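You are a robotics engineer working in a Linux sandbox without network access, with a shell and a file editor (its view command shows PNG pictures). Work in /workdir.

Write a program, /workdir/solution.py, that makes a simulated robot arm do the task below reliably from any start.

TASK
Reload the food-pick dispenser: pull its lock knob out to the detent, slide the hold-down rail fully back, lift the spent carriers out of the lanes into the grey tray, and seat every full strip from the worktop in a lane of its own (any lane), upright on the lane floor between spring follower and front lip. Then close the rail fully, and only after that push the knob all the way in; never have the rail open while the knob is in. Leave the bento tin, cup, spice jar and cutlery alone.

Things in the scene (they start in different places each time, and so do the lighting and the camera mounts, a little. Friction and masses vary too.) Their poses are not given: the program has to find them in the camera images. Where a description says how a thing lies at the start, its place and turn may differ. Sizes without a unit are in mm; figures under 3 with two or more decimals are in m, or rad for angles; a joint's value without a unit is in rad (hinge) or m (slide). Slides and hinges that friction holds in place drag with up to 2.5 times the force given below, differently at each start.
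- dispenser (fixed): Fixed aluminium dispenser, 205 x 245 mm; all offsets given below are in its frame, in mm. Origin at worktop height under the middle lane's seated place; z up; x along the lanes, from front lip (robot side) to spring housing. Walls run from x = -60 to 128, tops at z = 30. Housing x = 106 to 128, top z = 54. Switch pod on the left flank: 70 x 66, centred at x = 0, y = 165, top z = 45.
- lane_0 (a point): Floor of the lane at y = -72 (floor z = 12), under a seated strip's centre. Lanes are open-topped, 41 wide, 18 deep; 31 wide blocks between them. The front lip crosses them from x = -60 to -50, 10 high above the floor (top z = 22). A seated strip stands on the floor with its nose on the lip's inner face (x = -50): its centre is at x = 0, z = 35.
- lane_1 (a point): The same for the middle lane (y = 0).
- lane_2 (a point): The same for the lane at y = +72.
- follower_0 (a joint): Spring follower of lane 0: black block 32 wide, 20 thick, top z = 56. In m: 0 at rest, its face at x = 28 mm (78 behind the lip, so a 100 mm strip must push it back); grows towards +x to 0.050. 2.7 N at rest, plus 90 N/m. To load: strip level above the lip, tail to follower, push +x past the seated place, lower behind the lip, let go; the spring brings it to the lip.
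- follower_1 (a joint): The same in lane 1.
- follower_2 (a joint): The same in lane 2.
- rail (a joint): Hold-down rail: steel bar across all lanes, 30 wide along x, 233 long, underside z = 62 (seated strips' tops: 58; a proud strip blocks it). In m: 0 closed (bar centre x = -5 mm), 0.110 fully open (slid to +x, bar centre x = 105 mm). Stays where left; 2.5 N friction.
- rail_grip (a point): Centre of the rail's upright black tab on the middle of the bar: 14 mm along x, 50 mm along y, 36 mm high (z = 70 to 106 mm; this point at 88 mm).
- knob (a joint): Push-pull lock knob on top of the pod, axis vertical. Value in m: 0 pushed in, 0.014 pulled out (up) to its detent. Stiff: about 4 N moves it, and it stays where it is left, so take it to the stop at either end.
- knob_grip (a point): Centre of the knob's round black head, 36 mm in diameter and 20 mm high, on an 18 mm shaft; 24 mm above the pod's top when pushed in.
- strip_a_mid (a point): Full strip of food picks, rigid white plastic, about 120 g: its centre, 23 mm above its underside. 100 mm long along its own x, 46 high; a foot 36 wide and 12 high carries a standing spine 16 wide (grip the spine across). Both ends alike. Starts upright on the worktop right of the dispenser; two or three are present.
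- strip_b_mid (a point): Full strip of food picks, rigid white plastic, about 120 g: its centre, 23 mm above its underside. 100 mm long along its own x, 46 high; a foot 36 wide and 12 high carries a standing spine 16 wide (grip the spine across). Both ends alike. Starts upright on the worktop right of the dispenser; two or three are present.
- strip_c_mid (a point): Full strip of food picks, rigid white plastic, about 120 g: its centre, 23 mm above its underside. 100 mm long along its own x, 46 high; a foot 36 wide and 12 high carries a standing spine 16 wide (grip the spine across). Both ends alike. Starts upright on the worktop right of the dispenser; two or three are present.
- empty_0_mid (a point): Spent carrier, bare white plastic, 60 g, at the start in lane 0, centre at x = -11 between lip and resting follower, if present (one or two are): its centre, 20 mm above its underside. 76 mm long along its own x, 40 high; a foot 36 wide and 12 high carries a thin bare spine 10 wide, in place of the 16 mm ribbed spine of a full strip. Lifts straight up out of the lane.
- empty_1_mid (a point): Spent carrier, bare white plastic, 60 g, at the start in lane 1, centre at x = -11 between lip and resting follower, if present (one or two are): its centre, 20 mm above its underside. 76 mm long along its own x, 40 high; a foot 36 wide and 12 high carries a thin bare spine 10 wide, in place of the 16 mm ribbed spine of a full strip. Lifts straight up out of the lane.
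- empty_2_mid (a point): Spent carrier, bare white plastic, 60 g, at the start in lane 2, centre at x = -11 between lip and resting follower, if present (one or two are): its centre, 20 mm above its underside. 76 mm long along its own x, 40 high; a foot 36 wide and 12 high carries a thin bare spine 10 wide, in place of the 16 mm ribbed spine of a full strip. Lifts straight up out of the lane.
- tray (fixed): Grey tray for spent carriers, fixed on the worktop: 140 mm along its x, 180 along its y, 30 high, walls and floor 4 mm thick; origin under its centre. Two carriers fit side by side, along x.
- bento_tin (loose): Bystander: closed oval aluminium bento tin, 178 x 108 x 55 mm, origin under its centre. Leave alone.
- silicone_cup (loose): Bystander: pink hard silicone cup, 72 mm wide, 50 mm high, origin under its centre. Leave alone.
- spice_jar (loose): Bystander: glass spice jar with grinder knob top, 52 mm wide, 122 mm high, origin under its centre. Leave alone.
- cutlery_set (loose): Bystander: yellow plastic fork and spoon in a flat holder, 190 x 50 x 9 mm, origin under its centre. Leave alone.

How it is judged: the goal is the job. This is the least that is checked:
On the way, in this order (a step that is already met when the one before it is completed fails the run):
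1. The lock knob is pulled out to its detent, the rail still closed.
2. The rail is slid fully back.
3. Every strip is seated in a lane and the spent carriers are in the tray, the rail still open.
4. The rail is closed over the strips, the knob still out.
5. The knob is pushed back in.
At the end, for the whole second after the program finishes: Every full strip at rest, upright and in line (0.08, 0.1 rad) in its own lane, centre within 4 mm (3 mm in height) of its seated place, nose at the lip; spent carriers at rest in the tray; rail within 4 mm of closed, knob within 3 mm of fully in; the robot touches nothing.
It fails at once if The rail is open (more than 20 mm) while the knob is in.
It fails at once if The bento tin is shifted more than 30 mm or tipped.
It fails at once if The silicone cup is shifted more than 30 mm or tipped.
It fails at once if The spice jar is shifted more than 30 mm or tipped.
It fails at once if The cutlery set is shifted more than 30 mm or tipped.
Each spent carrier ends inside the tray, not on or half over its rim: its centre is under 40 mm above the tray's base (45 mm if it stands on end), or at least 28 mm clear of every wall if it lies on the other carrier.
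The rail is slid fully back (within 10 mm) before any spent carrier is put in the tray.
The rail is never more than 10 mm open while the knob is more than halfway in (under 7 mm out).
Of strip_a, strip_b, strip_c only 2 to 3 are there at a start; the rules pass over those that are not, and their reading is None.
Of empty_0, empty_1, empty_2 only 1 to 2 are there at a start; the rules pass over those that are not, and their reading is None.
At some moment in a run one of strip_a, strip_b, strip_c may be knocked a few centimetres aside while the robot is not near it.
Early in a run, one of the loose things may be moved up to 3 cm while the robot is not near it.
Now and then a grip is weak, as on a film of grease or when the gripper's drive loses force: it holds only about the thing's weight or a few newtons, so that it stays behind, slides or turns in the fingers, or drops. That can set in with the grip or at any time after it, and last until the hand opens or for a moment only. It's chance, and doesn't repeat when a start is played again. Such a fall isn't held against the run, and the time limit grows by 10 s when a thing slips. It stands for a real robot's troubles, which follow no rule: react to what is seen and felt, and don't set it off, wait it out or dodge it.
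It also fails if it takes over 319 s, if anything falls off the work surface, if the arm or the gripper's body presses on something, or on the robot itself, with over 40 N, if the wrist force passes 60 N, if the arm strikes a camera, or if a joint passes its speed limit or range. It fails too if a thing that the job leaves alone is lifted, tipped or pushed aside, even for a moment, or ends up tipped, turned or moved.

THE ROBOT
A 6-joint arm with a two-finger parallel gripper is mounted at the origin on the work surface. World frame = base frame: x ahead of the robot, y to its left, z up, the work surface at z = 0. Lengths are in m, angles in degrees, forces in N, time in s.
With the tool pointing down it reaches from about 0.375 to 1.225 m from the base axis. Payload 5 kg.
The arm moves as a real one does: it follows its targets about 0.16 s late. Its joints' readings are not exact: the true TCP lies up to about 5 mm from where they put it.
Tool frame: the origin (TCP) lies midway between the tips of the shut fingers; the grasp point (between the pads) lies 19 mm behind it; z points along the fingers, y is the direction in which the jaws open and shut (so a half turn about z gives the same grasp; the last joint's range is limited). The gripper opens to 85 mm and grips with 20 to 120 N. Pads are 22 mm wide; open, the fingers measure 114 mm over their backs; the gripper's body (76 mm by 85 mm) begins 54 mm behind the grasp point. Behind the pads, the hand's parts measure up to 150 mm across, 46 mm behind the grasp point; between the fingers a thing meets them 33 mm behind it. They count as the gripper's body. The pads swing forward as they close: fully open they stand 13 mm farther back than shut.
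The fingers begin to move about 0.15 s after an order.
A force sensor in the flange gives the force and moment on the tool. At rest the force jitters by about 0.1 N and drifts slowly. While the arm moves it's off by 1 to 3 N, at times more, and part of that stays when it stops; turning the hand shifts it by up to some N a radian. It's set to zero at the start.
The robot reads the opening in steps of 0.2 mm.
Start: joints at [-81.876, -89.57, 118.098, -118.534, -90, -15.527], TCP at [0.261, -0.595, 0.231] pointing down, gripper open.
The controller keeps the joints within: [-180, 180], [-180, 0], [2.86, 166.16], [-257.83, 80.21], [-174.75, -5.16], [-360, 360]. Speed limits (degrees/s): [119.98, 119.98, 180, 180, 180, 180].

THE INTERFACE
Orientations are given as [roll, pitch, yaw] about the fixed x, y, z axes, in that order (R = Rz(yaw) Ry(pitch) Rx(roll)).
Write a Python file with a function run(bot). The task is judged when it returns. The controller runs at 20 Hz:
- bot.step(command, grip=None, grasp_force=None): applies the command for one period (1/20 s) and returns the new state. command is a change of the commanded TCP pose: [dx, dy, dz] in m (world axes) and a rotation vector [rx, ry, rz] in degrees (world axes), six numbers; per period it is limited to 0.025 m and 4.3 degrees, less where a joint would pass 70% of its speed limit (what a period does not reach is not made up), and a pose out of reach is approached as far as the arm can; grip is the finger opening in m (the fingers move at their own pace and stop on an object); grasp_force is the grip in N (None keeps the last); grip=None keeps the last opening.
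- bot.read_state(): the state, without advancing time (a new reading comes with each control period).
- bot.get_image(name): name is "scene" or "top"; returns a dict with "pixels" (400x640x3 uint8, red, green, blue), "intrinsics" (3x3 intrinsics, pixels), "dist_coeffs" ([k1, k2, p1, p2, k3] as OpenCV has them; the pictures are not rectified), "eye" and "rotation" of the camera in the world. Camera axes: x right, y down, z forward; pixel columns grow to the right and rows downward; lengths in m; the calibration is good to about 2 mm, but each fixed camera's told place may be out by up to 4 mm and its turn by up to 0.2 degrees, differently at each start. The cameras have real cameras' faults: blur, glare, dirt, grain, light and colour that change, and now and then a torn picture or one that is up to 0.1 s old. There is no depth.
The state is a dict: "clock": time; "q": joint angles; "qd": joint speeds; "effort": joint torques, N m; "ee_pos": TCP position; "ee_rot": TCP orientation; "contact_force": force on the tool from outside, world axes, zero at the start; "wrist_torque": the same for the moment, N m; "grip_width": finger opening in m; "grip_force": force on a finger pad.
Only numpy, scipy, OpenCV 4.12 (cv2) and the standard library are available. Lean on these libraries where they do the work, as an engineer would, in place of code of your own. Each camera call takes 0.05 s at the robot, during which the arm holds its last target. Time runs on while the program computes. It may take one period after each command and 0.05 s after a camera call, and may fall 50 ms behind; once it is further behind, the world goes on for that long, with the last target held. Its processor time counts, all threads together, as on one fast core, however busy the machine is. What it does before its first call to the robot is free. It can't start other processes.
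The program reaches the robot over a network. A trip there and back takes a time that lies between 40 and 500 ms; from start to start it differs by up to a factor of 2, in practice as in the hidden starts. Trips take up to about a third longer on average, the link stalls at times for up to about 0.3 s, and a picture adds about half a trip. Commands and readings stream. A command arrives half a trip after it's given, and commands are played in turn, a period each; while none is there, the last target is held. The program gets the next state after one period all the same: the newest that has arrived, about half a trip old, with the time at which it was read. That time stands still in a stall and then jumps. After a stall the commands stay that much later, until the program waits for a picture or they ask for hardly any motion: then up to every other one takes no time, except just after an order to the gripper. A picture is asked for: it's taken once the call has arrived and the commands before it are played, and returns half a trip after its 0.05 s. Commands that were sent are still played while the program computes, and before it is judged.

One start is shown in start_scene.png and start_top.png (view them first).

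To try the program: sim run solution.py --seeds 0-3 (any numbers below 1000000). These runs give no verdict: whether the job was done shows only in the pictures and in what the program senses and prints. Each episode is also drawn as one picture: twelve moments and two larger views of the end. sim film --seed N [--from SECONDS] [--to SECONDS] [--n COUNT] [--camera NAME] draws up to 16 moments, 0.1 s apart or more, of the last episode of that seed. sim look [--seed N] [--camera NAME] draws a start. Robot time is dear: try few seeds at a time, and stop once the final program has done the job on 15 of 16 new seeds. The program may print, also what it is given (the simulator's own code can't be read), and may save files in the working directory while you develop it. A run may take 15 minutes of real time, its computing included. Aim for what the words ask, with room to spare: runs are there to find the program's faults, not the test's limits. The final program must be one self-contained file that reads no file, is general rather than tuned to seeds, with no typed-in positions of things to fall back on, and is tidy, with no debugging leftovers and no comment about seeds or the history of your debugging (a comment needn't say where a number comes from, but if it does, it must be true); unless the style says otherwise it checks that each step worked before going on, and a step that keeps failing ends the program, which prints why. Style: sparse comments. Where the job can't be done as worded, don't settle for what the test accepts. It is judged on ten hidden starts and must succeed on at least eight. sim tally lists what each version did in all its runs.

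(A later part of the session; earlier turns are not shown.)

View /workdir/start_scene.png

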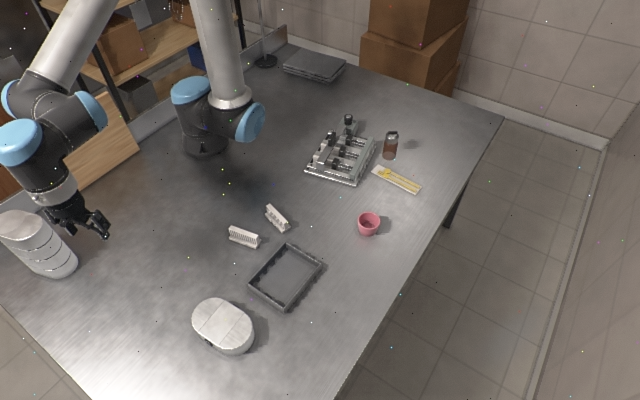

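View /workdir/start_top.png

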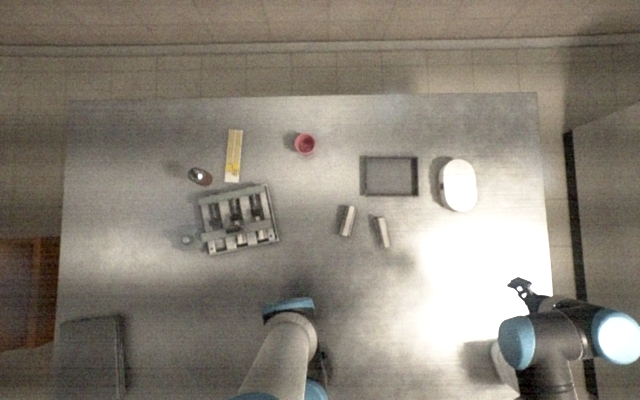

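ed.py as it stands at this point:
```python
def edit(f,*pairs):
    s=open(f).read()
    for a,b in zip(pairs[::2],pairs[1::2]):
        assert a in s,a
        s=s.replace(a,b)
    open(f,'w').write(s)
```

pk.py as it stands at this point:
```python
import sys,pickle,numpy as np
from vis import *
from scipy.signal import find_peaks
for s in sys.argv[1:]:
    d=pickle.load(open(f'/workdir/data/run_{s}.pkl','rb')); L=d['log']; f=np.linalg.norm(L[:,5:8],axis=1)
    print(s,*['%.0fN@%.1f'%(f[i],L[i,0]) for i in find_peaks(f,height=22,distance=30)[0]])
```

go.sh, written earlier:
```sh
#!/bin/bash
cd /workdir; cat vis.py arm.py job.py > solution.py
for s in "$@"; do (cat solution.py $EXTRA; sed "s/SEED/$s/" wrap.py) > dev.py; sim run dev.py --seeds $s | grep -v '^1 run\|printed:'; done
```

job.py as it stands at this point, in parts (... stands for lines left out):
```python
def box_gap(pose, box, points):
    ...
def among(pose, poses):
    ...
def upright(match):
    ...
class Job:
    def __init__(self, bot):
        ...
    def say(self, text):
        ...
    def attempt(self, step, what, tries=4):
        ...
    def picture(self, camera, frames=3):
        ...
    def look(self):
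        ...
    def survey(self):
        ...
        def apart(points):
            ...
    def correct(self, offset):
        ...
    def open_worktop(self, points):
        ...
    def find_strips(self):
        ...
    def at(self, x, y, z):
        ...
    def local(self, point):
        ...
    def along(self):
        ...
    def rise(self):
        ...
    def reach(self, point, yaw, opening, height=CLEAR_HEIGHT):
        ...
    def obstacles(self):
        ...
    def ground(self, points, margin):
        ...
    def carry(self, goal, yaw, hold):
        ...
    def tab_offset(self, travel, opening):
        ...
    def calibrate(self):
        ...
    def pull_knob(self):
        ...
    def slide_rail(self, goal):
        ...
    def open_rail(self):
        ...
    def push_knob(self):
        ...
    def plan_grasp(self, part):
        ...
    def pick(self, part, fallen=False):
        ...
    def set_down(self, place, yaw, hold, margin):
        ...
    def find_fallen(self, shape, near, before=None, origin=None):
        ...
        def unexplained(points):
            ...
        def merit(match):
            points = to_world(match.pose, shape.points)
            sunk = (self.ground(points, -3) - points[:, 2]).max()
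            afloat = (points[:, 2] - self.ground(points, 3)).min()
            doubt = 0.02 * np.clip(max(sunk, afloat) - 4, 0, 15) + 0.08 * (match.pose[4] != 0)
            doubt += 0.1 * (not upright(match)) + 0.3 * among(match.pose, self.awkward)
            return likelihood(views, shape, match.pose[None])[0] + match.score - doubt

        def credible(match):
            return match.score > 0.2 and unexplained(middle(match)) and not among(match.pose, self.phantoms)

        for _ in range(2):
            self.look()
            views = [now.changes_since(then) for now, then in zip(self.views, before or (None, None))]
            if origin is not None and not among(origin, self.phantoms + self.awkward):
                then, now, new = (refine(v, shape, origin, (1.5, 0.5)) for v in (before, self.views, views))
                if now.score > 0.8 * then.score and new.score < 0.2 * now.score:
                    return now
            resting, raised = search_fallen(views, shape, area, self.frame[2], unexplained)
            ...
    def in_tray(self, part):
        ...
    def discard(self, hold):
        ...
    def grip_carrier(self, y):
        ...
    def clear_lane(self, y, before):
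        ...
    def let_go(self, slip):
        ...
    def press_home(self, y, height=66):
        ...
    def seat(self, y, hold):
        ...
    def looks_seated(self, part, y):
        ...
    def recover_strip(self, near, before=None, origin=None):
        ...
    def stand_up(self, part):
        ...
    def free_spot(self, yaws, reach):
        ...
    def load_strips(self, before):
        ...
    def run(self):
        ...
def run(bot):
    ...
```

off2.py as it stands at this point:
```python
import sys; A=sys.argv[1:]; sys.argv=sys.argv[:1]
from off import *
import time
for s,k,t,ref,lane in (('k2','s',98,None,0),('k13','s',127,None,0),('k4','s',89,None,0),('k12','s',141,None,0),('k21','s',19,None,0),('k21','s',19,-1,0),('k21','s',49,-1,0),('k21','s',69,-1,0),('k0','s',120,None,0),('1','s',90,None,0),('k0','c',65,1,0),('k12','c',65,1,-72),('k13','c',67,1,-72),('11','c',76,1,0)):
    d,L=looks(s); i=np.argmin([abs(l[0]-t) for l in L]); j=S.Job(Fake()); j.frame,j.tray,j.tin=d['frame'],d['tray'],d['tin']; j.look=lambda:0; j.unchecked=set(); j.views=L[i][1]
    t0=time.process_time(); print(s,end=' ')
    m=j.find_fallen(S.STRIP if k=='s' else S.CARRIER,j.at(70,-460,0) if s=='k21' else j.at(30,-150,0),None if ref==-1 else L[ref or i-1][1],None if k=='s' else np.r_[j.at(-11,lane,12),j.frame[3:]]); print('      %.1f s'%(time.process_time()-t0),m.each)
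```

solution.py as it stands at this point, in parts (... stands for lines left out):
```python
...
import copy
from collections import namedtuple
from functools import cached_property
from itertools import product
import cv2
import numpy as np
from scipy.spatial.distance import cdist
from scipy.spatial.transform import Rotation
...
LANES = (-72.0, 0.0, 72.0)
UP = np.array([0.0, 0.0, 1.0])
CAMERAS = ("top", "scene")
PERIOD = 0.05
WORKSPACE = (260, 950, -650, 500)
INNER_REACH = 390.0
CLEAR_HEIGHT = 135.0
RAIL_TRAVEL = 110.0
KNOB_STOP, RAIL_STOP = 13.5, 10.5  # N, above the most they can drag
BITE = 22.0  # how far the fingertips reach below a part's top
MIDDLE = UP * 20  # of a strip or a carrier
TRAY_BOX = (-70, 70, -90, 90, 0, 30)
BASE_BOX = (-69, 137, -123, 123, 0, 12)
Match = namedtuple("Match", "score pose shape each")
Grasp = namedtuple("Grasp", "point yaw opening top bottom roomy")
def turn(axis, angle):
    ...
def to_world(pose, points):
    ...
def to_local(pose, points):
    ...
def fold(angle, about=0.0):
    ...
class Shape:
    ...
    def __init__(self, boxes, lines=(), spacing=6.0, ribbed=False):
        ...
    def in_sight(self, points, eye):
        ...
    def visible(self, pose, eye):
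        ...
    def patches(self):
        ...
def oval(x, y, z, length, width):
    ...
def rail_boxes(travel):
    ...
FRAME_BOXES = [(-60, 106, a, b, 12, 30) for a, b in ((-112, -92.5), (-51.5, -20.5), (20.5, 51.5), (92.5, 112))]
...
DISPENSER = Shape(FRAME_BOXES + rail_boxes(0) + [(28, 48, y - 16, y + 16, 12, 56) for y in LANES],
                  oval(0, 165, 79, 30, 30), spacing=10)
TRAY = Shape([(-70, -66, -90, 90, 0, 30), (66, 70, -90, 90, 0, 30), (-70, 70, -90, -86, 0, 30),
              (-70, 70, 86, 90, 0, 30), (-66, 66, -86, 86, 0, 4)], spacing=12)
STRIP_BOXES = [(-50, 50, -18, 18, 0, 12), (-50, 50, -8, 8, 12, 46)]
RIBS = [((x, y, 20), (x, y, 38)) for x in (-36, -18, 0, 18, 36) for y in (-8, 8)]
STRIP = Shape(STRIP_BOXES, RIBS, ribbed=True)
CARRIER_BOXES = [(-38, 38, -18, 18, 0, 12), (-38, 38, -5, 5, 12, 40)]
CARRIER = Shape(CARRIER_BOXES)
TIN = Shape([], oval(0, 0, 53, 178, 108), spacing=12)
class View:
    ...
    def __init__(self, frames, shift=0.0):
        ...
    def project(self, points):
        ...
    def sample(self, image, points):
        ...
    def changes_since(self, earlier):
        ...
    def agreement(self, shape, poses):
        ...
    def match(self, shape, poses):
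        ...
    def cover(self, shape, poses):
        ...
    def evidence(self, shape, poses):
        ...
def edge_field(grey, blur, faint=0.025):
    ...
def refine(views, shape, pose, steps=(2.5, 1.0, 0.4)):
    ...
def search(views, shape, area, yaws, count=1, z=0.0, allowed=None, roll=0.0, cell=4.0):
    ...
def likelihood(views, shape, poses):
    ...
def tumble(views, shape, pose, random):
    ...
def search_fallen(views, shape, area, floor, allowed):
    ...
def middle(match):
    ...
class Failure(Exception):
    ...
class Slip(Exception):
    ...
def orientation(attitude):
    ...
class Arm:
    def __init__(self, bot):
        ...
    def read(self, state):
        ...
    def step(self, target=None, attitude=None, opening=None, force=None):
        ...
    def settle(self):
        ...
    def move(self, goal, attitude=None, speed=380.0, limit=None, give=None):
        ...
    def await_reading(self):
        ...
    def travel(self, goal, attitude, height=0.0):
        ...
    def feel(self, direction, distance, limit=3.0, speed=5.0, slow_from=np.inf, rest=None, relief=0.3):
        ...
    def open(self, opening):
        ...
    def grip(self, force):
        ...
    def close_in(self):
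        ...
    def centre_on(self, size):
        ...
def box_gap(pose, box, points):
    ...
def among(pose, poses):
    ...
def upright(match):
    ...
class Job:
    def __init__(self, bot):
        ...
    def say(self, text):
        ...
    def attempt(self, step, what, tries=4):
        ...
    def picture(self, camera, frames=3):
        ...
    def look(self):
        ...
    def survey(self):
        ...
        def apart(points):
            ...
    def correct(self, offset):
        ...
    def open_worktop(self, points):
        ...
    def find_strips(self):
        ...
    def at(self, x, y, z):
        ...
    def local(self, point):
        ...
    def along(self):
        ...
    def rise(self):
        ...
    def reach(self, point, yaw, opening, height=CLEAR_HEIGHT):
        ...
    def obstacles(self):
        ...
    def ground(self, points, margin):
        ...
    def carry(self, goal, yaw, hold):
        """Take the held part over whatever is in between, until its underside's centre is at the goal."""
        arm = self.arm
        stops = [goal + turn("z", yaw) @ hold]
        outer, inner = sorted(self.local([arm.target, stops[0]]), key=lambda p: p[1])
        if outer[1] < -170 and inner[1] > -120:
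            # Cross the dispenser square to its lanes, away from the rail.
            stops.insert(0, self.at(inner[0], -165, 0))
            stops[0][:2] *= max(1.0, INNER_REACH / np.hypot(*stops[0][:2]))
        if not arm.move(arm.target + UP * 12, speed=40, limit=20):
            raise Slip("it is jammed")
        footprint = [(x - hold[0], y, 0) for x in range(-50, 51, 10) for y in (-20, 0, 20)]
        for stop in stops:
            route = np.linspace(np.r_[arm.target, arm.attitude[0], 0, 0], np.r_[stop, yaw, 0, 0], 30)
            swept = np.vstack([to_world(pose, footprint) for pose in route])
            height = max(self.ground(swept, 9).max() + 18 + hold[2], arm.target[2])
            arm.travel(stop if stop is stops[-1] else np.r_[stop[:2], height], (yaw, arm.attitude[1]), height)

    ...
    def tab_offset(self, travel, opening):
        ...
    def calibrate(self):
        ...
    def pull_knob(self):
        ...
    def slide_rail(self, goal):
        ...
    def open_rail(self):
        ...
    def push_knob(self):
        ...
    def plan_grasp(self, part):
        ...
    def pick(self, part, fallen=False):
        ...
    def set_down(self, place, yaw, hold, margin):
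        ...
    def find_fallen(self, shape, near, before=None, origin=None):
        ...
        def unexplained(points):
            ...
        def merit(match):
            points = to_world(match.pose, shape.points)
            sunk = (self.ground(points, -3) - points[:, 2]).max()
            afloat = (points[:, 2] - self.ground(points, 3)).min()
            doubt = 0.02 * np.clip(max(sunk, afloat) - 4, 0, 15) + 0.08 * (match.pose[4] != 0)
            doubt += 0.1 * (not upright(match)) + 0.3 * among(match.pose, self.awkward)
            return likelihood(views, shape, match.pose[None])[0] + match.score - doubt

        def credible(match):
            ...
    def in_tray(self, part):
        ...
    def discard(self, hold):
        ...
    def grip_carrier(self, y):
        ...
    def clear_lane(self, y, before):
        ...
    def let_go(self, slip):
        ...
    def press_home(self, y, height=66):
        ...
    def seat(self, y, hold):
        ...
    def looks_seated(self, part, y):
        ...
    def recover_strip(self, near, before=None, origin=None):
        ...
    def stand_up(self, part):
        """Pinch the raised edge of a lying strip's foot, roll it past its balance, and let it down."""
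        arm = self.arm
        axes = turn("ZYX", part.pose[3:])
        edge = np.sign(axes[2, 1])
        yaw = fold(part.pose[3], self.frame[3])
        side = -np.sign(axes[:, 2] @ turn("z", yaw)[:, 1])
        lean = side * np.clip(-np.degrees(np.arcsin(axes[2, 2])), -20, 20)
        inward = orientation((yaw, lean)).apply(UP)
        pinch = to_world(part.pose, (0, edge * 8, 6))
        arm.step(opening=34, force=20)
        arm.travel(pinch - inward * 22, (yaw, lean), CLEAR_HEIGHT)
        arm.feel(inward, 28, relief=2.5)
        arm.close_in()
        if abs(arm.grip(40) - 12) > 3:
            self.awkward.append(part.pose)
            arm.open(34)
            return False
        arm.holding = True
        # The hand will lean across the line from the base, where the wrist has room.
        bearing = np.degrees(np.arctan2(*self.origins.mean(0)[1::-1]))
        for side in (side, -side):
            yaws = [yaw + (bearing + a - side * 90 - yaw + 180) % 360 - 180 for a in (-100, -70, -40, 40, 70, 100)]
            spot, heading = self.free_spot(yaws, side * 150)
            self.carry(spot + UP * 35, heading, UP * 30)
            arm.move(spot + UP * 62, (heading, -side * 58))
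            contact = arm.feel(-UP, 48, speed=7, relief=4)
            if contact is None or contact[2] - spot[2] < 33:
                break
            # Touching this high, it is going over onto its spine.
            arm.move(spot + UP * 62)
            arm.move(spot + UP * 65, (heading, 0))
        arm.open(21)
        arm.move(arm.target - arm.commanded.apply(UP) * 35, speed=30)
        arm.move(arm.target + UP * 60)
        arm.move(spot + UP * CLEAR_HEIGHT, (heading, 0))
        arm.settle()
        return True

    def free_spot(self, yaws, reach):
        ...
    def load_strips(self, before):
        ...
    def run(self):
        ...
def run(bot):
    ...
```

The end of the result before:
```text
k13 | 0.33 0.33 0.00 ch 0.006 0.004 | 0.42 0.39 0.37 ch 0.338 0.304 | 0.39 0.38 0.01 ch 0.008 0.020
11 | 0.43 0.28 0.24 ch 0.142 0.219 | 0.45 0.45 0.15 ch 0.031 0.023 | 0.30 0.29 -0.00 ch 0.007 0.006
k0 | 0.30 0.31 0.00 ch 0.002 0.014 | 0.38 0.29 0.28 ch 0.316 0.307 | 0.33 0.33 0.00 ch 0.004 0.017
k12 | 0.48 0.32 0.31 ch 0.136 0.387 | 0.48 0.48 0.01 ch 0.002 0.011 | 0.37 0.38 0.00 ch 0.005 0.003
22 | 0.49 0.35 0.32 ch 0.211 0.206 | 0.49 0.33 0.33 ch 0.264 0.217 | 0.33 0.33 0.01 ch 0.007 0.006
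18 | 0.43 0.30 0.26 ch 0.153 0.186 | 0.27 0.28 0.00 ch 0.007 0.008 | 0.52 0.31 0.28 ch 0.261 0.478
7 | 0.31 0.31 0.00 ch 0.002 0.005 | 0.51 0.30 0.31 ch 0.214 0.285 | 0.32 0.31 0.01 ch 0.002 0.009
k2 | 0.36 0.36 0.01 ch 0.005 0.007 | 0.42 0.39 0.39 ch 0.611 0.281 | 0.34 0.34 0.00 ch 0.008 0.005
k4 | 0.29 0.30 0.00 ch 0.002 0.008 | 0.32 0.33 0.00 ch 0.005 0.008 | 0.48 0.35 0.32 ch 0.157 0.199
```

```bash
cd /workdir; python3 - <<'E'
from ed import edit
def between(f,a,b):
    s=open(f).read(); i=s.index(a); return s[i:s.index(b,i)]
J='job.py'
edit(J,between(J,"                then, now, new","            resting, raised"),'''                spot = to_world(origin, shape.points)[None]
                if np.mean([view.sample(view.tones, spot)[..., 1] for view in views]) < 0.06:
                    return refine(self.views, shape, origin, (0.5,))
''',"+ match.score - doubt","+ 1.7 * match.score - doubt")
E
./go.sh; sed -i "s/('k13','c',67,1,-72)/('k13','c',67,1,0)/" off2.py; OMP_NUM_THREADS=1 python3 off2.py | grep -v '^      '; EXTRA=inj.py ./go.sh 2 13 | cut -c1-170; python3 pk.py 2 13
```

```text
k2   0.0 s  found it at [-29. -47.  41.], turned [165.   0.  94.]
k13   0.0 s  found it at [-26.  70.  46.], turned [  7.  12. -17.]
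k4   0.0 s  found it at [-24.  -5.  50.], turned [  7.   7. -21.]
k12   0.0 s  found it at [-101.   -4.   31.], turned [ -8. -16.   2.]
k21   0.0 s  found it at [  72. -478.   15.], turned [250.   0. 106.]
k21   0.0 s  found it at [  72. -479.   15.], turned [250.   0. 106.]
k21   0.0 s  found it at [  68. -462.   20.], turned [142.   0.   0.]
k21   0.0 s  found it at [  71. -434.   20.], turned [143.   0.   0.]
k0   0.0 s  found it at [-152.   -6.   20.], turned [167.   0.   0.]
1   0.0 s  found it at [-146. -235.   20.], turned [146.   0.   0.]
k0   0.0 s  found it at [  -5. -214.   13.], turned [328.   0. 115.]
k12   0.0 s  found it at [ 154. -250.   20.], turned [-1.  0.  0.]
k13   0.0 s  found it at [ 198. -301.   20.], turned [30.  0.  0.]
11       0.0 s [0.60502161 0.29086908]
seed 2: ran (261.58 s, 7.33 s of it while the program computed)
  peaks (forces smoothed over 0.04 s; joint_speed as a share of its limit): {'wrist_N': 33.43, 'joint_speed': 0.49}
     29.6 s  done: pull the knob out
     47.8 s  done: open the rail
     70.8 s  done: a spent carrier is in the tray
       INJECT 93.0917 [ -33.   -126.37   72.  ]
     93.9 s  lost hold of a part: it slipped out of the fingers
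     98.3 s  found it at [-29. -49.  44.], turned [165.  -4.  89.]
    136.2 s  found it at [ 140. -452.   15.], turned [164.   0. 106.]
    166.9 s  found it at [ 132. -496.   20.], turned [162.   0.   0.]
    198.1 s  done: a strip is seated
    230.7 s  done: a strip is seated
    251.8 s  done: close the rail
    259.8 s  done: push the knob in
seed 2 drawn, picture: /workdir/pics/film_44_2.png
seed 13: stopped at 339.01 s: out of time (339.01 s, 16.56 s of it while the program computed)
  peaks (forces smoothed over 0.04 s; joint_speed as a share of its limit): {'wrist_N': 31.92, 'joint_speed': 0.52}
    Traceback (most recent call last):
      File "/workdir/dev.py", line 1037, in run
        try: _run(s)
             ~~~~^^^
      File "/workdir/dev.py", line 985, in run
        job.run()
        ~~~~~~~^^
      File "/workdir/dev.py", line 978, in run
        self.attempt(lambda: self.slide_rail(0), "close the rail")
        ~~~~~~~~~~~~^^^^^^^^^^^^^^^^^^^^^^^^^^^^^^^^^^^^^^^^^^^^^^
      File "/workdir/dev.py", line 490, in attempt
        if step():
           ~~~~^^
      File "/workdir/dev.py", line 978, in <lambda>
        self.attempt(lambda: self.slide_rail(0), "close the rail")
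                             ~~~~~~~~~~~~~~~^^^
      File "/workdir/dev.py", line 652, in slide_rail
        stop = arm.feel(self.along * sign, 12, RAIL_STOP, 2, rest=rest, relief=0)
      File "/workdir/dev.py", line 403, in feel
        self.step(start + direction * min(gone, distance))
        ~~~~~~~~~^^^^^^^^^^^^^^^^^^^^^^^^^^^^^^^^^^^^^^^^^
      File "/workdir/dev.py", line 322, in step
        self.read(self.bot.step(command, None if opening is None else opening / 1000, force))
                  ~~~~~~~~~~~~~^^^^^^^^^^^^^^^^^^^^^^^^^^^^^^^^^^^^^^^^^^^^^^^^^^^^^^^^^^^^^
      File "/workdir/dev.py", line 1027, in step
        r=s.b.step(c,g,f); s.t=r['clock']
    Over: ended
    
    During handling of the above exception, another exception occurred:
    
    Traceback (most recent call last):
      File "/workdir/dev.py", line 1040, in run
        j=_J[-1]; pickle.dump(dict(log=np.array(s.log),ims=s.ims,**{k:getattr(j,k,None) for k in ('frame','tray','tin','shifts')}),open('/workdir/data/run_13.pkl','wb'))
                  ~~~~~~~~~~~^^^^^^^^^^^^^^^^^^^^^^^^^^^^^^^^^^^^^^^^^^^^^^^^^^^^^^^^^^^^^^^^^^^^^^^^^^^^^^^^^^^^^^^^^^^^^^^^^^^^^^^^^^^^^^^^^^^^^^^^^^^^^^^^^^^^^^^^^^^^
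    OSError: [Errno 27] File too large
     29.1 s  done: pull the knob out
     47.5 s  done: open the rail
       INJECT 63.5 [ 160.14 -303.57   96.  ]
     64.2 s  lost hold of a part: it slipped out of the fingers
     67.8 s  found it at [ 197. -297.   20.], turned [34.  0.  0.]
     67.8 s  the carrier fell into the tray
     87.9 s  done: a spent carrier is in the tray
       INJECT 103.4917 [-33.    33.58  72.  ]
    104.2 s  lost hold of a part: it slipped out of the fingers
    108.4 s  found it at [-26.  71.  46.], turned [  8.  11. -17.]
    139.4 s  found it at [  -0. -236.   20.], turned [4. 0. 0.]
    152.3 s  lost hold of a part: it slipped out of the fingers
    155.9 s  found it at [ -33. -178.   24.], turned [354.   0. -24.]
    185.1 s  found it at [  -1. -237.   20.], turned [173.   0.   0.]
    197.9 s  lost hold of a part: it slipped out of the fingers
    201.5 s  found it at [ -31. -178.   23.], turned [354.  -1. -24.]
    231.2 s  found it at [  -2. -237.   20.], turned [172.   0.   0.]
    261.6 s  done: a strip is seated
    293.9 s  done: a strip is seated
    326.3 s  done: a strip is seated
seed 13 drawn, picture: /workdir/pics/film_45_13.png
2 31N@15.4 23N@22.1 25N@29.2 28N@41.6 37N@70.4 23N@198.2 26N@230.8 23N@251.0 24N@259.4
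Traceback (most recent call last):
  File "/workdir/pk.py", line 5, in <module>
    d=pickle.load(open(f'/workdir/data/run_{s}.pkl','rb')); L=d['log']; f=np.linalg.norm(L[:,5:8],axis=1)
_pickle.UnpicklingError: pickle data was truncated
```

```bash
cd /workdir; sim film --seed 13 --from 149.6 --to 152.6 --n 12; sim tally | tail -4 | cut -c1-250; python3 - <<'E'
import cv2,glob
f=sorted(glob.glob('/workdir/pics/part_*_13.png'))[-1]; im=cv2.imread(f); print(im.shape); cv2.imwrite('/workdir/pics/z.png',im)
E
```

View /workdir/pics/z.png

```text
picture: /workdir/pics/part_2_13.png
version 21, dev.py: 1 runs, on seeds 13; peak wrist force 33 N, highest fall 53 mm, largest shift of a thing to be left alone 0 mm
version 22, dev.py: 1 runs, on seeds 2; peak wrist force 33 N, highest fall 4 mm, largest shift of a thing to be left alone 0 mm
version 23, dev.py: 1 runs, on seeds 13; peak wrist force 32 N, highest fall 53 mm, largest shift of a thing to be left alone 0 mm
The program as it stands hasn't run.
(675, 1200, 3)
```

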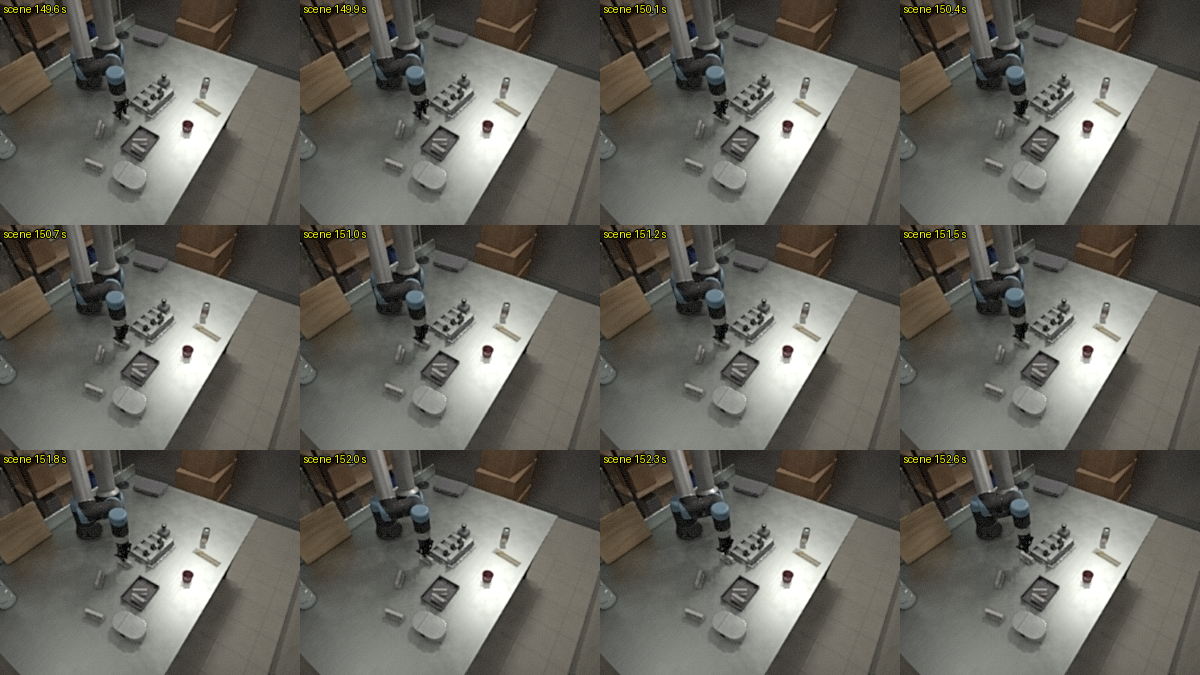

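```bash
cd /workdir; python3 - <<'E'
from ed import edit
J='job.py'
edit(J,''' - 4, 0, 15) + 0.08 * (match.pose[4] != 0)
''',''' - 4, 0, 15)
            if match.pose[4]:
                doubt += 0.1 if self.ground(points, 2).max() > self.frame[2] else 0.6
''','''            raise Slip("it is jammed")
''','''            raise Slip("it is jammed")
        if arm.squeeze < 10:
            arm.feel(-UP, 12, speed=6)
            raise Slip("the grip went weak")
''',"        for side in (side, -side):","        for side in (side, -side):")
E
./go.sh; OMP_NUM_THREADS=1 python3 off2.py | grep -v '^      ' | head -5; awk 'length>120' solution.py; sed -n '285,$p' solution.py
```

```text
k2   0.0 s  found it at [-29. -47.  41.], turned [165.   0.  94.]
k13   0.0 s  found it at [-26.  70.  46.], turned [  7.  12. -17.]
k4   0.0 s  found it at [-24.  -5.  50.], turned [  7.   7. -21.]
k12   0.0 s  found it at [-101.   -4.   31.], turned [ -8. -16.   2.]
k21   0.0 s  found it at [  72. -478.   15.], turned [250.   0. 106.]
        """For neighbouring poses, each visible edge point's agreement (-1 to 1), length in pixels, place and tangent."""
                                  ("tray", TRAY, np.arange(-90, 90, 5.0)), ("bento tin", TIN, np.arange(-90, 90, 10.0))):
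        boxes = FRAME_BOXES + rail_boxes(RAIL_TRAVEL) + [BASE_BOX, (-60, -50, -112, 112, 0, 22), (-18, 18, 147, 183, 0, 93)]
                knuckles = [(shift + x, across + y, 0) for x in (-18, 0, 18) for y in np.linspace(-1, 1, 15) * (half + 40)]
    pass


class Slip(Exception):
    pass


def orientation(attitude):
    """The tool points down, turned by a yaw and leaning towards one of its fingers."""
    yaw, lean = attitude
    return Rotation.from_euler("xyz", [180 + lean, 0, yaw], degrees=True)


class Arm:
    def __init__(self, bot):
        self.bot = bot
        self.clock = -1.0
        self.holding = False
        self.read(bot.read_state())
        self.target, self.commanded = self.position, self.measured
        self.attitude = np.array([self.measured.as_euler("xyz", degrees=True)[2], 0.0])

    def read(self, state):
        self.fresh = state["clock"] > self.clock
        self.clock = state["clock"]
        self.position = np.array(state["ee_pos"]) * 1000
        self.measured = Rotation.from_euler("xyz", state["ee_rot"], degrees=True)
        self.force = np.array(state["contact_force"])
        self.width = state["grip_width"] * 1000
        self.squeeze = state["grip_force"]

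    def step(self, target=None, attitude=None, opening=None, force=None):
        target = self.target if target is None else target
        self.attitude = self.attitude if attitude is None else attitude
        wanted = orientation(self.attitude)
        command = np.r_[(target - self.target) / 1000, (wanted * self.commanded.inv()).as_rotvec(degrees=True)]
        self.target, self.commanded = target, wanted
        self.read(self.bot.step(command, None if opening is None else opening / 1000, force))
        if self.holding and self.width < 6:
            self.holding = False
            raise Slip("it slipped out of the fingers")

    def settle(self):
        """Wait until the arm and the fingers rest; return the mean force."""
        for _ in range(4):
            self.step()
        seen = []
        for _ in range(40):
            self.step()
            if self.fresh:
                seen = seen[-3:] + [np.r_[self.force, self.position, self.width / 3]]
                if len(seen) == 4 and np.ptp(seen, axis=0)[3:].max() < 0.2:
                    break
        return np.mean(seen, axis=0)[:3] if seen else self.force

    def move(self, goal, attitude=None, speed=380.0, limit=None, give=None):
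        """A smooth move that yields along the axis `give`; False if the force ahead passes the limit."""
        start, first, rest, yielded = self.target, self.attitude, self.force, np.zeros(3)
        twist = np.zeros(2) if attitude is None else attitude - first
        length, angle = np.linalg.norm(goal - start), np.hypot(twist[0], 1.6 * twist[1])
        cruise = max(1, int(np.ceil(max(length / speed, angle / 68) / PERIOD)))
        ramp = int(np.clip(max(length * 0.6, angle * 2) / cruise, 3, 9))
        rate = np.convolve(np.ones(cruise), np.hanning(ramp + 2)[1:-1])
        nearest = min(INNER_REACH, np.hypot(*start[:2]), np.hypot(*goal[:2]))
        for share in np.cumsum(rate) / rate.sum():
            point = start + (goal - start) * share
            point[:2] *= max(1.0, nearest / np.hypot(*point[:2]))
            if give is not None:
                yielded += give * ((self.force - rest) @ give) * 0.005
            self.step(point + yielded, first + twist * share)
            if limit:
                self.await_reading()
                if (rest - self.force) @ (goal - start) > limit * length:
                    self.step(self.position - (goal - start) / length)
                    return False
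        return True

    def await_reading(self):
        for _ in range(20):
            if self.fresh:
                return
            self.step()

    def travel(self, goal, attitude, height=0.0):
        """Up to a height, across, and down to the goal."""
        height = max(height, goal[2])
        if self.target[2] < height - 1:
            self.move(np.r_[self.target[:2], height])
        above = np.r_[goal[:2], height]
        far = np.linalg.norm(above - self.target) > 200 or np.abs(attitude - self.attitude).max() > 100
        self.move(above, attitude)
        if far:
            # The controller drops what a joint's speed limit cuts off.
            self.settle()
            askew = (self.measured * self.commanded.inv()).magnitude()
            if np.linalg.norm(self.position - above) > 1 or askew > 0.005:
                self.settle()
                self.target, self.commanded = self.position, self.measured
                self.move(above, attitude)
        if height > goal[2] + 0.5:
            if self.holding and not far:
                self.settle()  # never come down on a part that has just dropped
            self.move(goal, speed=200)

    def feel(self, direction, distance, limit=3.0, speed=5.0, slow_from=np.inf, rest=None, relief=0.3):
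        """Creep until the force against the motion passes the limit; return where, or None."""
        rest = self.settle() if rest is None else rest
        start, gone, overdue = self.target, 0.0, 0
        while overdue < 8:
            resistance = (rest - self.force) @ direction
            if resistance > limit:
                contact = self.position
                relieved = self.target + direction * ((contact - self.target) @ direction - relief)
                self.step(relieved - direction * 0.6)  # brakes the lagging arm
                self.step(relieved)
                return contact
            gone += PERIOD * (1.8 if slow_from < gone < slow_from + 5 else speed)
            overdue += gone > distance
            self.step(start + direction * min(gone, distance))
            self.await_reading()
        return None

    def open(self, opening):
        self.holding = False
        self.step(opening=opening)
        for _ in range(30):
            self.step()
            if abs(self.width - opening) < 2:
                return

    def grip(self, force):
        self.step(opening=0, force=force)
        for _ in range(25):
            self.step()
            if self.width < 3 or self.squeeze > 0.6 * force:
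                break
        self.settle()
        return self.width

    def close_in(self):
        """Close slowly on a thing whose place is unsure, yielding to whatever the fingers meet."""
        rest, opening = self.settle(), self.width
        for _ in range(160):
            load = self.force - rest
            if np.linalg.norm(load) < 5:
                if opening < self.width - 10 or opening < 1:
                    return
                opening -= 0.7
            give = np.clip((load - np.clip(load, -1.5, 1.5)) * 0.01, -0.4, 0.4)
            self.step(self.target + give, opening=opening, force=20)
            self.await_reading()

    def centre_on(self, size):
        """Close slowly until a pad meets a fixed thing of this size, then centre the jaws on it."""
        rest = self.settle()
        axis = self.commanded.apply([0, 1, 0])
        for opening in np.arange(self.width, size - 7, -0.5):
            self.step(opening=opening, force=20)
            self.await_reading()
            push = (self.force - rest) @ axis
            if abs(push) > 2 or self.squeeze > 3:
                offset = (self.position - self.target) @ axis + np.sign(push) * (self.width - size) / 2
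                self.step(opening=self.width + 4)
                self.move(self.target + axis * offset, speed=30)
                return True
        return False


def box_gap(pose, box, points):
    """Horizontal distance of points from a box in some frame; negative inside."""
    p = to_local(pose, points)
    dx = np.maximum(box[0] - p[..., 0], p[..., 0] - box[1])
    dy = np.maximum(box[2] - p[..., 1], p[..., 1] - box[3])
    return np.hypot(np.maximum(dx, 0), np.maximum(dy, 0)) + np.minimum(np.maximum(dx, dy), 0)


def among(pose, poses):
    return any(np.linalg.norm(pose[:3] - other[:3]) < 7 for other in poses)


def upright(match):
    return turn("ZYX", match.pose[3:])[2, 2] > 0.7


class Job:
    def __init__(self, bot):
        self.bot = bot
        self.arm = Arm(bot)
        self.home = self.arm.target
        self.shifts = np.zeros((2, 3))
        self.seated = set()
        self.strips = []
        self.phantoms = []
        self.doubted = []
        self.awkward = []
        self.discarded = []
        self.unchecked = set(LANES)
        self.rail = 0.0
        self.random = np.random.default_rng(0)

    def say(self, text):
        print(f"{self.arm.clock:5.1f} s  {text}")

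    def attempt(self, step, what, tries=4):
        for _ in range(tries):
            if step():
                self.say(f"done: {what}")
                return
            self.say(f"did not work: {what}")
        raise Failure(f"could not {what}")

    # Seeing

    def picture(self, camera, frames=3):
        return View([self.bot.get_image(CAMERAS[camera]) for _ in range(frames)], self.shifts[camera])

    def look(self):
        if np.linalg.norm(self.arm.target - self.home) > 1:
            self.rise()
            self.arm.move(self.home, (self.frame[3], 0))
            self.arm.settle()
        self.views = [self.picture(0), self.picture(1)]

    def survey(self):
        self.look()
        found = []

        def apart(points):
            free = np.ones(points.shape[:2], bool)
            for m in found:
                free &= np.linalg.norm(points - to_world(m.pose, m.shape.points.mean(0)), axis=-1) > 110
            return free

        for name, shape, yaws in (("dispenser", DISPENSER, np.arange(-45, 46, 3.0)),
                                  ("tray", TRAY, np.arange(-90, 90, 5.0)), ("bento tin", TIN, np.arange(-90, 90, 10.0))):
            found.append(search(self.views, shape, WORKSPACE, yaws, 3, allowed=apart)[0])
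            if found[-1].score < 0.2:
                raise Failure(f"cannot see the {name}")
        # Shift the cameras until they agree on these three.
        steps = (4, 2, 1, 0.4)
        gap = np.median([refine(self.views[:1], m.shape, m.pose, steps).pose[:3]
                         - refine(self.views[1:], m.shape, m.pose, steps).pose[:3] for m in found], axis=0)
        self.shifts = np.outer([-0.4, 0.6], gap)
        for view, shift in zip(self.views, self.shifts):
            view.eye += shift
        self.frame, self.tray, self.tin = (refine(self.views, m.shape, m.pose, steps).pose for m in found)

    def correct(self, offset):
        """Carry an offset felt at the dispenser (in its axes) over to everything seen."""
        offset = turn("z", self.frame[3]) @ offset
        self.shifts += offset
        for pose in (self.frame, self.tray, self.tin):
            pose[:3] += offset

    def open_worktop(self, points):
        p = self.local(points)
        free = ((p[..., 1] < -135) | (p[..., 0] < -85)) & (box_gap(self.tray, TRAY_BOX, points) > 15)
        for pose in self.phantoms:
            free &= np.linalg.norm(points - pose[:3], axis=-1) > 15
        return free & (box_gap(self.tin, (-35, 35, 0, 0), points) > 68)

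    def find_strips(self):
        self.tin = refine(self.views, TIN, self.tin, (8, 8, 4, 2, 1)).pose
        self.strips = []
        for m in search(self.views, STRIP, WORKSPACE, np.arange(-90, 90, 6.0), 16, self.frame[2], self.open_worktop):
            if m.score > 0.33 and all(box_gap(k.pose, STRIP_BOXES[0], m.pose[:3]) > (16 if m.score > 0.42 else 28)
                                      for k in self.strips):
                self.strips.append(m)
        del self.strips[len(LANES) - len(self.seated):]

    # Moving about

    def at(self, x, y, z):
        return to_world(self.frame, (x, y, z))

    def local(self, point):
        return to_local(self.frame, point)

    @property
    def along(self):
        return turn("z", self.frame[3])[:, 0]

    def rise(self):
        if self.arm.target[2] < CLEAR_HEIGHT - 1:
            self.arm.move(np.r_[self.arm.target[:2], CLEAR_HEIGHT])

    def reach(self, point, yaw, opening, height=CLEAR_HEIGHT):
        """Bring the empty hand to a point of the dispenser."""
        if self.arm.target[2] < height - 1:
            self.arm.move(np.r_[self.arm.target[:2], height])
        self.arm.step(opening=opening, force=20)
        goal = self.at(*point)
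        self.arm.travel(np.r_[goal[:2], height], (self.frame[3] + yaw, 0))
        self.arm.open(opening)
        self.arm.move(goal, speed=200)

    def obstacles(self):
        boxes = FRAME_BOXES + rail_boxes(RAIL_TRAVEL) + [BASE_BOX, (-60, -50, -112, 112, 0, 22), (-18, 18, 147, 183, 0, 93)]
        boxes += [(28, 106, y - 16, y + 16, 0, 56) for y in LANES]
        boxes += [(-50, 50, y - 8, y + 8, 0, 58) for y in self.seated | self.unchecked]
        things = [(self.frame, box) for box in boxes] + [(self.tray, box.ravel()) for box in TRAY.boxes]
        things += [(self.tin, (-x, x, -y, y, 0, 55)) for x, y in ((89, 22), (76, 42), (56, 54))]
        return things + [(m.pose, box) for m in self.strips for box in STRIP_BOXES]

    def ground(self, points, margin):
        """For each point, the height of the tallest thing within a margin of it."""
        tops = [box[5] * (box_gap(pose, box, points) < margin) for pose, box in self.obstacles()]
        return self.frame[2] + np.max(tops, axis=0)

    def carry(self, goal, yaw, hold):
        """Take the held part over whatever is in between, until its underside's centre is at the goal."""
        arm = self.arm
        stops = [goal + turn("z", yaw) @ hold]
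        outer, inner = sorted(self.local([arm.target, stops[0]]), key=lambda p: p[1])
        if outer[1] < -170 and inner[1] > -120:
            # Cross the dispenser square to its lanes, away from the rail.
            stops.insert(0, self.at(inner[0], -165, 0))
            stops[0][:2] *= max(1.0, INNER_REACH / np.hypot(*stops[0][:2]))
        if not arm.move(arm.target + UP * 12, speed=40, limit=20):
            raise Slip("it is jammed")
        if arm.squeeze < 10:
            arm.feel(-UP, 12, speed=6)
            raise Slip("the grip went weak")
        footprint = [(x - hold[0], y, 0) for x in range(-50, 51, 10) for y in (-20, 0, 20)]
        for stop in stops:
            route = np.linspace(np.r_[arm.target, arm.attitude[0], 0, 0], np.r_[stop, yaw, 0, 0], 30)
            swept = np.vstack([to_world(pose, footprint) for pose in route])
< truncated lines 337-416 >
...de in (-1, 1)
                        for y in np.linspace(span / 2, half + 14, 6)]
                knuckles = [(shift + x, across + y, 0) for x in (-18, 0, 18) for y in np.linspace(-1, 1, 15) * (half + 40)]
                lowest = 3 + max(self.ground(to_world(flat, pads), 3).max(),
                                 self.ground(to_world(flat, knuckles), 3).max() - 40)
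                cost = max(lowest - wanted, 0) + abs(shift) / 5 + (24 - slack) / 8
                plans.append((cost, to_world(flat, (shift, across, max(wanted, lowest))), span + slack))
        cost, point, opening = min(plans, key=lambda plan: plan[0])
        return Grasp(point, yaw, opening, top, bottom, cost == 0)

    def pick(self, part, fallen=False):
        """Grip a part; return the TCP's offset from its underside's centre, or None."""
        arm = self.arm
        grasp = self.plan_grasp(part)
        arm.step(opening=grasp.opening, force=20)
        arm.travel(np.r_[grasp.point[:2], CLEAR_HEIGHT], (grasp.yaw, 0))
        if not fallen and refine([self.picture(1, 1)], STRIP, part.pose, (1.5,)).score < 0.55 * part.each[1]:
            if not among(part.pose, self.doubted):
                self.doubted.append(part.pose)
                self.say("the strip seems to have moved")
                return None
        arm.move(np.r_[grasp.point[:2], max(grasp.top + (12 if fallen else 4), grasp.point[2])], speed=200)
        depth = 9 if grasp.roomy and not fallen else arm.target[2] - grasp.point[2]
        contact = arm.feel(-UP, depth, speed=6, relief=4)
        if contact is None:
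            arm.move(grasp.point, speed=50)
        elif contact[2] > grasp.top - 10:
            self.say("a finger came down on something")
            self.awkward.append(part.pose)
            return None
        if fallen or not grasp.roomy:
            arm.close_in()
        else:
            arm.settle()
        width = arm.grip(30 if part.shape is STRIP else 20)
        if width < 8 or (not fallen and abs(width - 16) > 3):
            self.say(f"the fingers closed to {width:.0f} mm")
            (self.phantoms if width < 2 else self.awkward).append(part.pose)
            arm.open(grasp.opening)
            return None
        arm.holding = True
        return np.array([(arm.target - middle(part)) @ turn("z", grasp.yaw)[:, 0], 0, arm.target[2] - grasp.bottom])

    def set_down(self, place, yaw, hold, margin):
        self.carry(place + UP * margin, yaw, hold)
        if self.arm.feel(-UP, margin + 15, speed=6) is None:
            raise Slip("it never touched down")
        self.arm.open(min(self.arm.width + 18, 85))

    def find_fallen(self, shape, near, before=None, origin=None):
        """Look for a stray part; given earlier views, in which its pose was `origin`, only where they differ."""
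        area = WORKSPACE if near is None else np.repeat(near[:2], 2) + np.tile([-1, 1], 2) * (220 if before else 70)
        known = [middle(m) for m in self.strips] + [self.at(0, y, 32) for y in self.seated] + self.discarded

        def unexplained(points):
            apart = [np.linalg.norm((points - p)[..., :2], axis=-1) > 25 for p in known]
            return np.all(apart + [box_gap(self.tin, (-35, 35, 0, 0), points) > 60], axis=0)

        def merit(match):
            points = to_world(match.pose, shape.points)
            sunk = (self.ground(points, -3) - points[:, 2]).max()
            afloat = (points[:, 2] - self.ground(points, 3)).min()
            doubt = 0.02 * np.clip(max(sunk, afloat) - 4, 0, 15)
            if match.pose[4]:
                doubt += 0.1 if self.ground(points, 2).max() > self.frame[2] else 0.6
            doubt += 0.1 * (not upright(match)) + 0.3 * among(match.pose, self.awkward)
            return likelihood(views, shape, match.pose[None])[0] + 1.7 * match.score - doubt

        def credible(match):
            return match.score > 0.2 and unexplained(middle(match)) and not among(match.pose, self.phantoms)

        for _ in range(2):
            self.look()
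            views = [now.changes_since(then) for now, then in zip(self.views, before or (None, None))]
            if origin is not None and not among(origin, self.phantoms + self.awkward):
                spot = to_world(origin, shape.points)[None]
                if np.mean([view.sample(view.tones, spot)[..., 1] for view in views]) < 0.06:
                    return refine(self.views, shape, origin, (0.5,))
            resting, raised = search_fallen(views, shape, area, self.frame[2], unexplained)
            part = max(filter(credible, resting + raised), key=merit, default=None)
            if part is None:
                continue
            if self.ground(middle(part), 55) > self.frame[2]:
                rivals = [part]
                for roll in range(-120, 121, 10):
                    angles = (part.pose[3], 0, roll)
                    place = middle(part) + self.random.normal(size=3) * 6 - turn("ZYX", angles) @ MIDDLE
                    rivals.append(tumble(views, shape, np.r_[place, angles], self.random))
            else:
                rivals = [m for m in resting if np.linalg.norm(middle(m) - middle(part)) < 50]
            part = max(filter(credible, rivals), key=merit, default=part)
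            self.say(f"found it at {self.local(middle(part)).round()}, turned {part.pose[3:].round()}")
            return part
        raise Failure("cannot find a part that went astray")

    def in_tray(self, part):
        inside = box_gap(self.tray, TRAY_BOX, to_world(part.pose, part.shape.points)).max() < 1
        centre = middle(part)
        return inside and (centre[2] - self.tray[2] < 31 or box_gap(self.tray, TRAY_BOX, centre) < -38)

    def discard(self, hold):
        slots = to_world(self.tray, [(0, -40, 4), (0, 40, 4)] + [(x, y, 4) for x in (-18, 18) for y in (-44, 44)])
        room = [min([75] + [np.linalg.norm((slot - p)[:2]) for p in self.discarded]) for slot in slots]
        slot = slots[np.argmax(room)]
        self.set_down(slot, self.tray[3], hold, 20 if max(room) == 75 and hold[2] > 20 else 45)
        self.discarded.append(slot)

    def grip_carrier(self, y):
        x, _, z = self.local(self.arm.target)
        self.reach((-11, y, 34), 0, 34, 75 if abs(x + 11) < 1 and abs(z - 34) < 1 else CLEAR_HEIGHT)
        self.arm.settle()
        self.arm.holding = self.arm.grip(20) > 6
        return UP * 22 if self.arm.holding else None

    def clear_lane(self, y, before):
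        hold = self.grip_carrier(y)
        self.unchecked.remove(y)
        if hold is None:
            return
        near = self.arm.position
        for _ in range(5):
            try:
                if hold is not None:
                    self.discard(hold)
                    return self.say("done: a spent carrier is in the tray")
            except Slip as slip:
                near = self.let_go(slip)
            part = self.find_fallen(CARRIER, near, before, np.r_[self.at(-11, y, 12), self.frame[3:]])
            if self.in_tray(part):
                self.discarded.append(middle(part))
                return self.say("the carrier fell into the tray")
            hold = self.pick(part, fallen=True)
        raise Failure("could not get a spent carrier into the tray")

    def let_go(self, slip):
        self.say(f"lost hold of a part: {slip}")
        near = self.arm.position
        self.arm.open(np.clip(self.arm.width + 12, 34, 85))
        return near

    def press_home(self, y, height=66):
        """Press on a strip in its lane, and tell from its height whether it is seated."""
        self.reach((0, y, height), 0, 0, height + 6)
        top = self.arm.feel(-UP, height - 54, 8, slow_from=height - 59)
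        return top is not None and abs(self.local(top)[2] - 58) < 1.5

    def seat(self, y, hold):
        arm = self.arm
        self.carry(self.at(-33, y, 48), self.frame[3], hold)
        rest = arm.settle()
        touch = arm.feel(-UP, 22.5, speed=7, rest=rest, relief=3)
        if touch is not None and self.local(touch)[2] - hold[2] > 38:
            raise Slip("it does not enter the lane")
        if not arm.move(arm.target + self.along * 46, speed=45, limit=13):
            raise Slip("it jams in the lane")
        floor = arm.feel(-UP, 20, 8, slow_from=12, rest=rest)
        spring = (rest - arm.settle()) @ self.along
        lip = arm.feel(-self.along, 24, 2.5, speed=6, rest=rest)
        if floor is None or spring < 2 or lip is None:
            raise Slip("it did not go in behind the lip")
        arm.open(34)
        if not self.press_home(y):
            raise Slip("it stands proud of the lane")

    def looks_seated(self, part, y):
        return np.abs(self.local(middle(part)) - (0, y, 32)).max() < 8 and upright(part)

    def recover_strip(self, near, before=None, origin=None):
        """Bring a stray strip back to stand on the worktop, unless it has seated itself."""
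        for _ in range(5):
            part = self.find_fallen(STRIP, near, before, origin)
            near = middle(part)
            for y in set(LANES) - self.seated:
                if self.looks_seated(part, y):
                    self.reach((0, y, 100), 0, 0)
                    if self.press_home(y, 76):
                        self.seated.add(y)
                        return
                    self.rise()
            if not part.pose[4:].any() and self.open_worktop(near):
                return
            try:
                if abs(turn("ZYX", part.pose[3:])[2, 1]) > 0.8:
                    moved = self.stand_up(part)
                else:
                    hold = self.pick(part, fallen=True)
                    moved = hold is not None
                    if moved:
                        self.set_down(*self.free_spot([self.arm.attitude[0]], 40), hold, 26)
                if moved:
                    near, before, origin = self.arm.position, None, None
            except Slip as slip:
                near, before, origin = self.let_go(slip), before or self.views, None
        raise Failure("could not stand a fallen strip up again")

    def stand_up(self, part):
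        """Pinch the raised edge of a lying strip's foot, roll it past its balance, and let it down."""
        arm = self.arm
        axes = turn("ZYX", part.pose[3:])
        edge = np.sign(axes[2, 1])
        yaw = fold(part.pose[3], self.frame[3])
        side = -np.sign(axes[:, 2] @ turn("z", yaw)[:, 1])
        lean = side * np.clip(-np.degrees(np.arcsin(axes[2, 2])), -20, 20)
        inward = orientation((yaw, lean)).apply(UP)
        pinch = to_world(part.pose, (0, edge * 8, 6))
        arm.step(opening=34, force=20)
        arm.travel(pinch - inward * 22, (yaw, lean), CLEAR_HEIGHT)
        arm.feel(inward, 28, relief=2.5)
        arm.close_in()
        if abs(arm.grip(40) - 12) > 3:
            self.awkward.append(part.pose)
            arm.open(34)
            return False
        arm.holding = True
        # The hand will lean across the line from the base, where the wrist has room.
        bearing = np.degrees(np.arctan2(*self.origins.mean(0)[1::-1]))
        for side in (side, -side):
            yaws = [yaw + (bearing + a - side * 90 - yaw + 180) % 360 - 180 for a in (-100, -70, -40, 40, 70, 100)]
            spot, heading = self.free_spot(yaws, side * 150)
            self.carry(spot + UP * 35, heading, UP * 30)
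            arm.move(spot + UP * 62, (heading, -side * 58))
            contact = arm.feel(-UP, 48, speed=7, relief=4)
            if contact is None or contact[2] - spot[2] < 33:
                break
            # Touching this high, it is going over onto its spine.
            arm.move(spot + UP * 62)
            arm.move(spot + UP * 65, (heading, 0))
        arm.open(21)
        arm.move(arm.target - arm.commanded.apply(UP) * 35, speed=30)
        arm.move(arm.target + UP * 60)
        arm.move(spot + UP * CLEAR_HEIGHT, (heading, 0))
        arm.settle()
        return True

    def free_spot(self, yaws, reach):
        """The roomiest place and yaw, near where the strips stood, for one with room to one side."""
        ticks = np.arange(-90, 91, 30)
        spots = (self.origins[:, None] + np.stack(np.meshgrid(ticks, ticks, 0), -1).reshape(-1, 3)).reshape(-1, 3)
        spots = spots[np.hypot(*spots.T[:2]) > INNER_REACH + 50]
        spots = spots[(spots[:, 0] > WORKSPACE[0] + 80) & (np.linalg.norm((spots - self.home)[:, :2], axis=1) > 220)]
        footprint = np.array([(x, y, 0) for x in (-50, 0, 50) for y in (-40, 0, 40, reach * 0.6, reach)])
        points = np.array([spots[:, None] + footprint @ turn("z", yaw).T for yaw in yaws])
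        room = np.min([box_gap(pose, box, points) for pose, box in self.obstacles()], axis=(0, 3))
        merit = np.minimum(room, 50) - 0.02 * np.linalg.norm(spots - self.arm.target, axis=1)
        i, j = np.unravel_index(merit.argmax(), merit.shape)
        return np.r_[spots[j, :2], self.frame[2]], yaws[i]

    def load_strips(self, before):
        for _ in range(10):
            self.look()
            self.find_strips()
            if not self.strips:
                if len(self.seated) >= self.expected:
                    return
                self.recover_strip(None, before)
                continue
            # The nearest strip goes to the farthest lane needed, so none is carried over another.
            y = [y for y in LANES if y not in self.seated][len(self.strips) - 1]
            self.strips.sort(key=lambda m: self.local(m.pose[:3])[1])
            strip = self.strips.pop()
            hold = self.pick(strip)
            if hold is None:
                if among(strip.pose, self.awkward):
                    self.recover_strip(strip.pose)
                continue
            try:
                self.seat(y, hold)
                self.seated.add(y)
                self.say("done: a strip is seated")
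            except Slip as slip:
                self.recover_strip(self.let_go(slip), self.views, strip.pose)
            if len(self.seated) == len(LANES):
                return
        raise Failure("could not seat every strip")

    def run(self):
        self.survey()
        self.find_strips()
        if not self.strips:
            raise Failure("cannot see any full strip")
        self.origins = np.array([m.pose[:3] for m in self.strips])
        self.expected = max(2, sum(m.score > 0.4 for m in self.strips))
        self.calibrate()
        self.attempt(self.pull_knob, "pull the knob out")
        self.attempt(self.open_rail, "open the rail")
        self.look()
        before = self.views
        for y in LANES:
            self.clear_lane(y, before)
        if not self.discarded:
            raise Failure("found no spent carrier in the lanes")
        self.load_strips(before)
        self.attempt(lambda: self.slide_rail(0), "close the rail")
        self.attempt(self.push_knob, "push the knob in")


def run(bot):
    job = Job(bot)
    try:
        job.run()
    except Failure as failure:
        job.say(f"stopped: {failure}")
```

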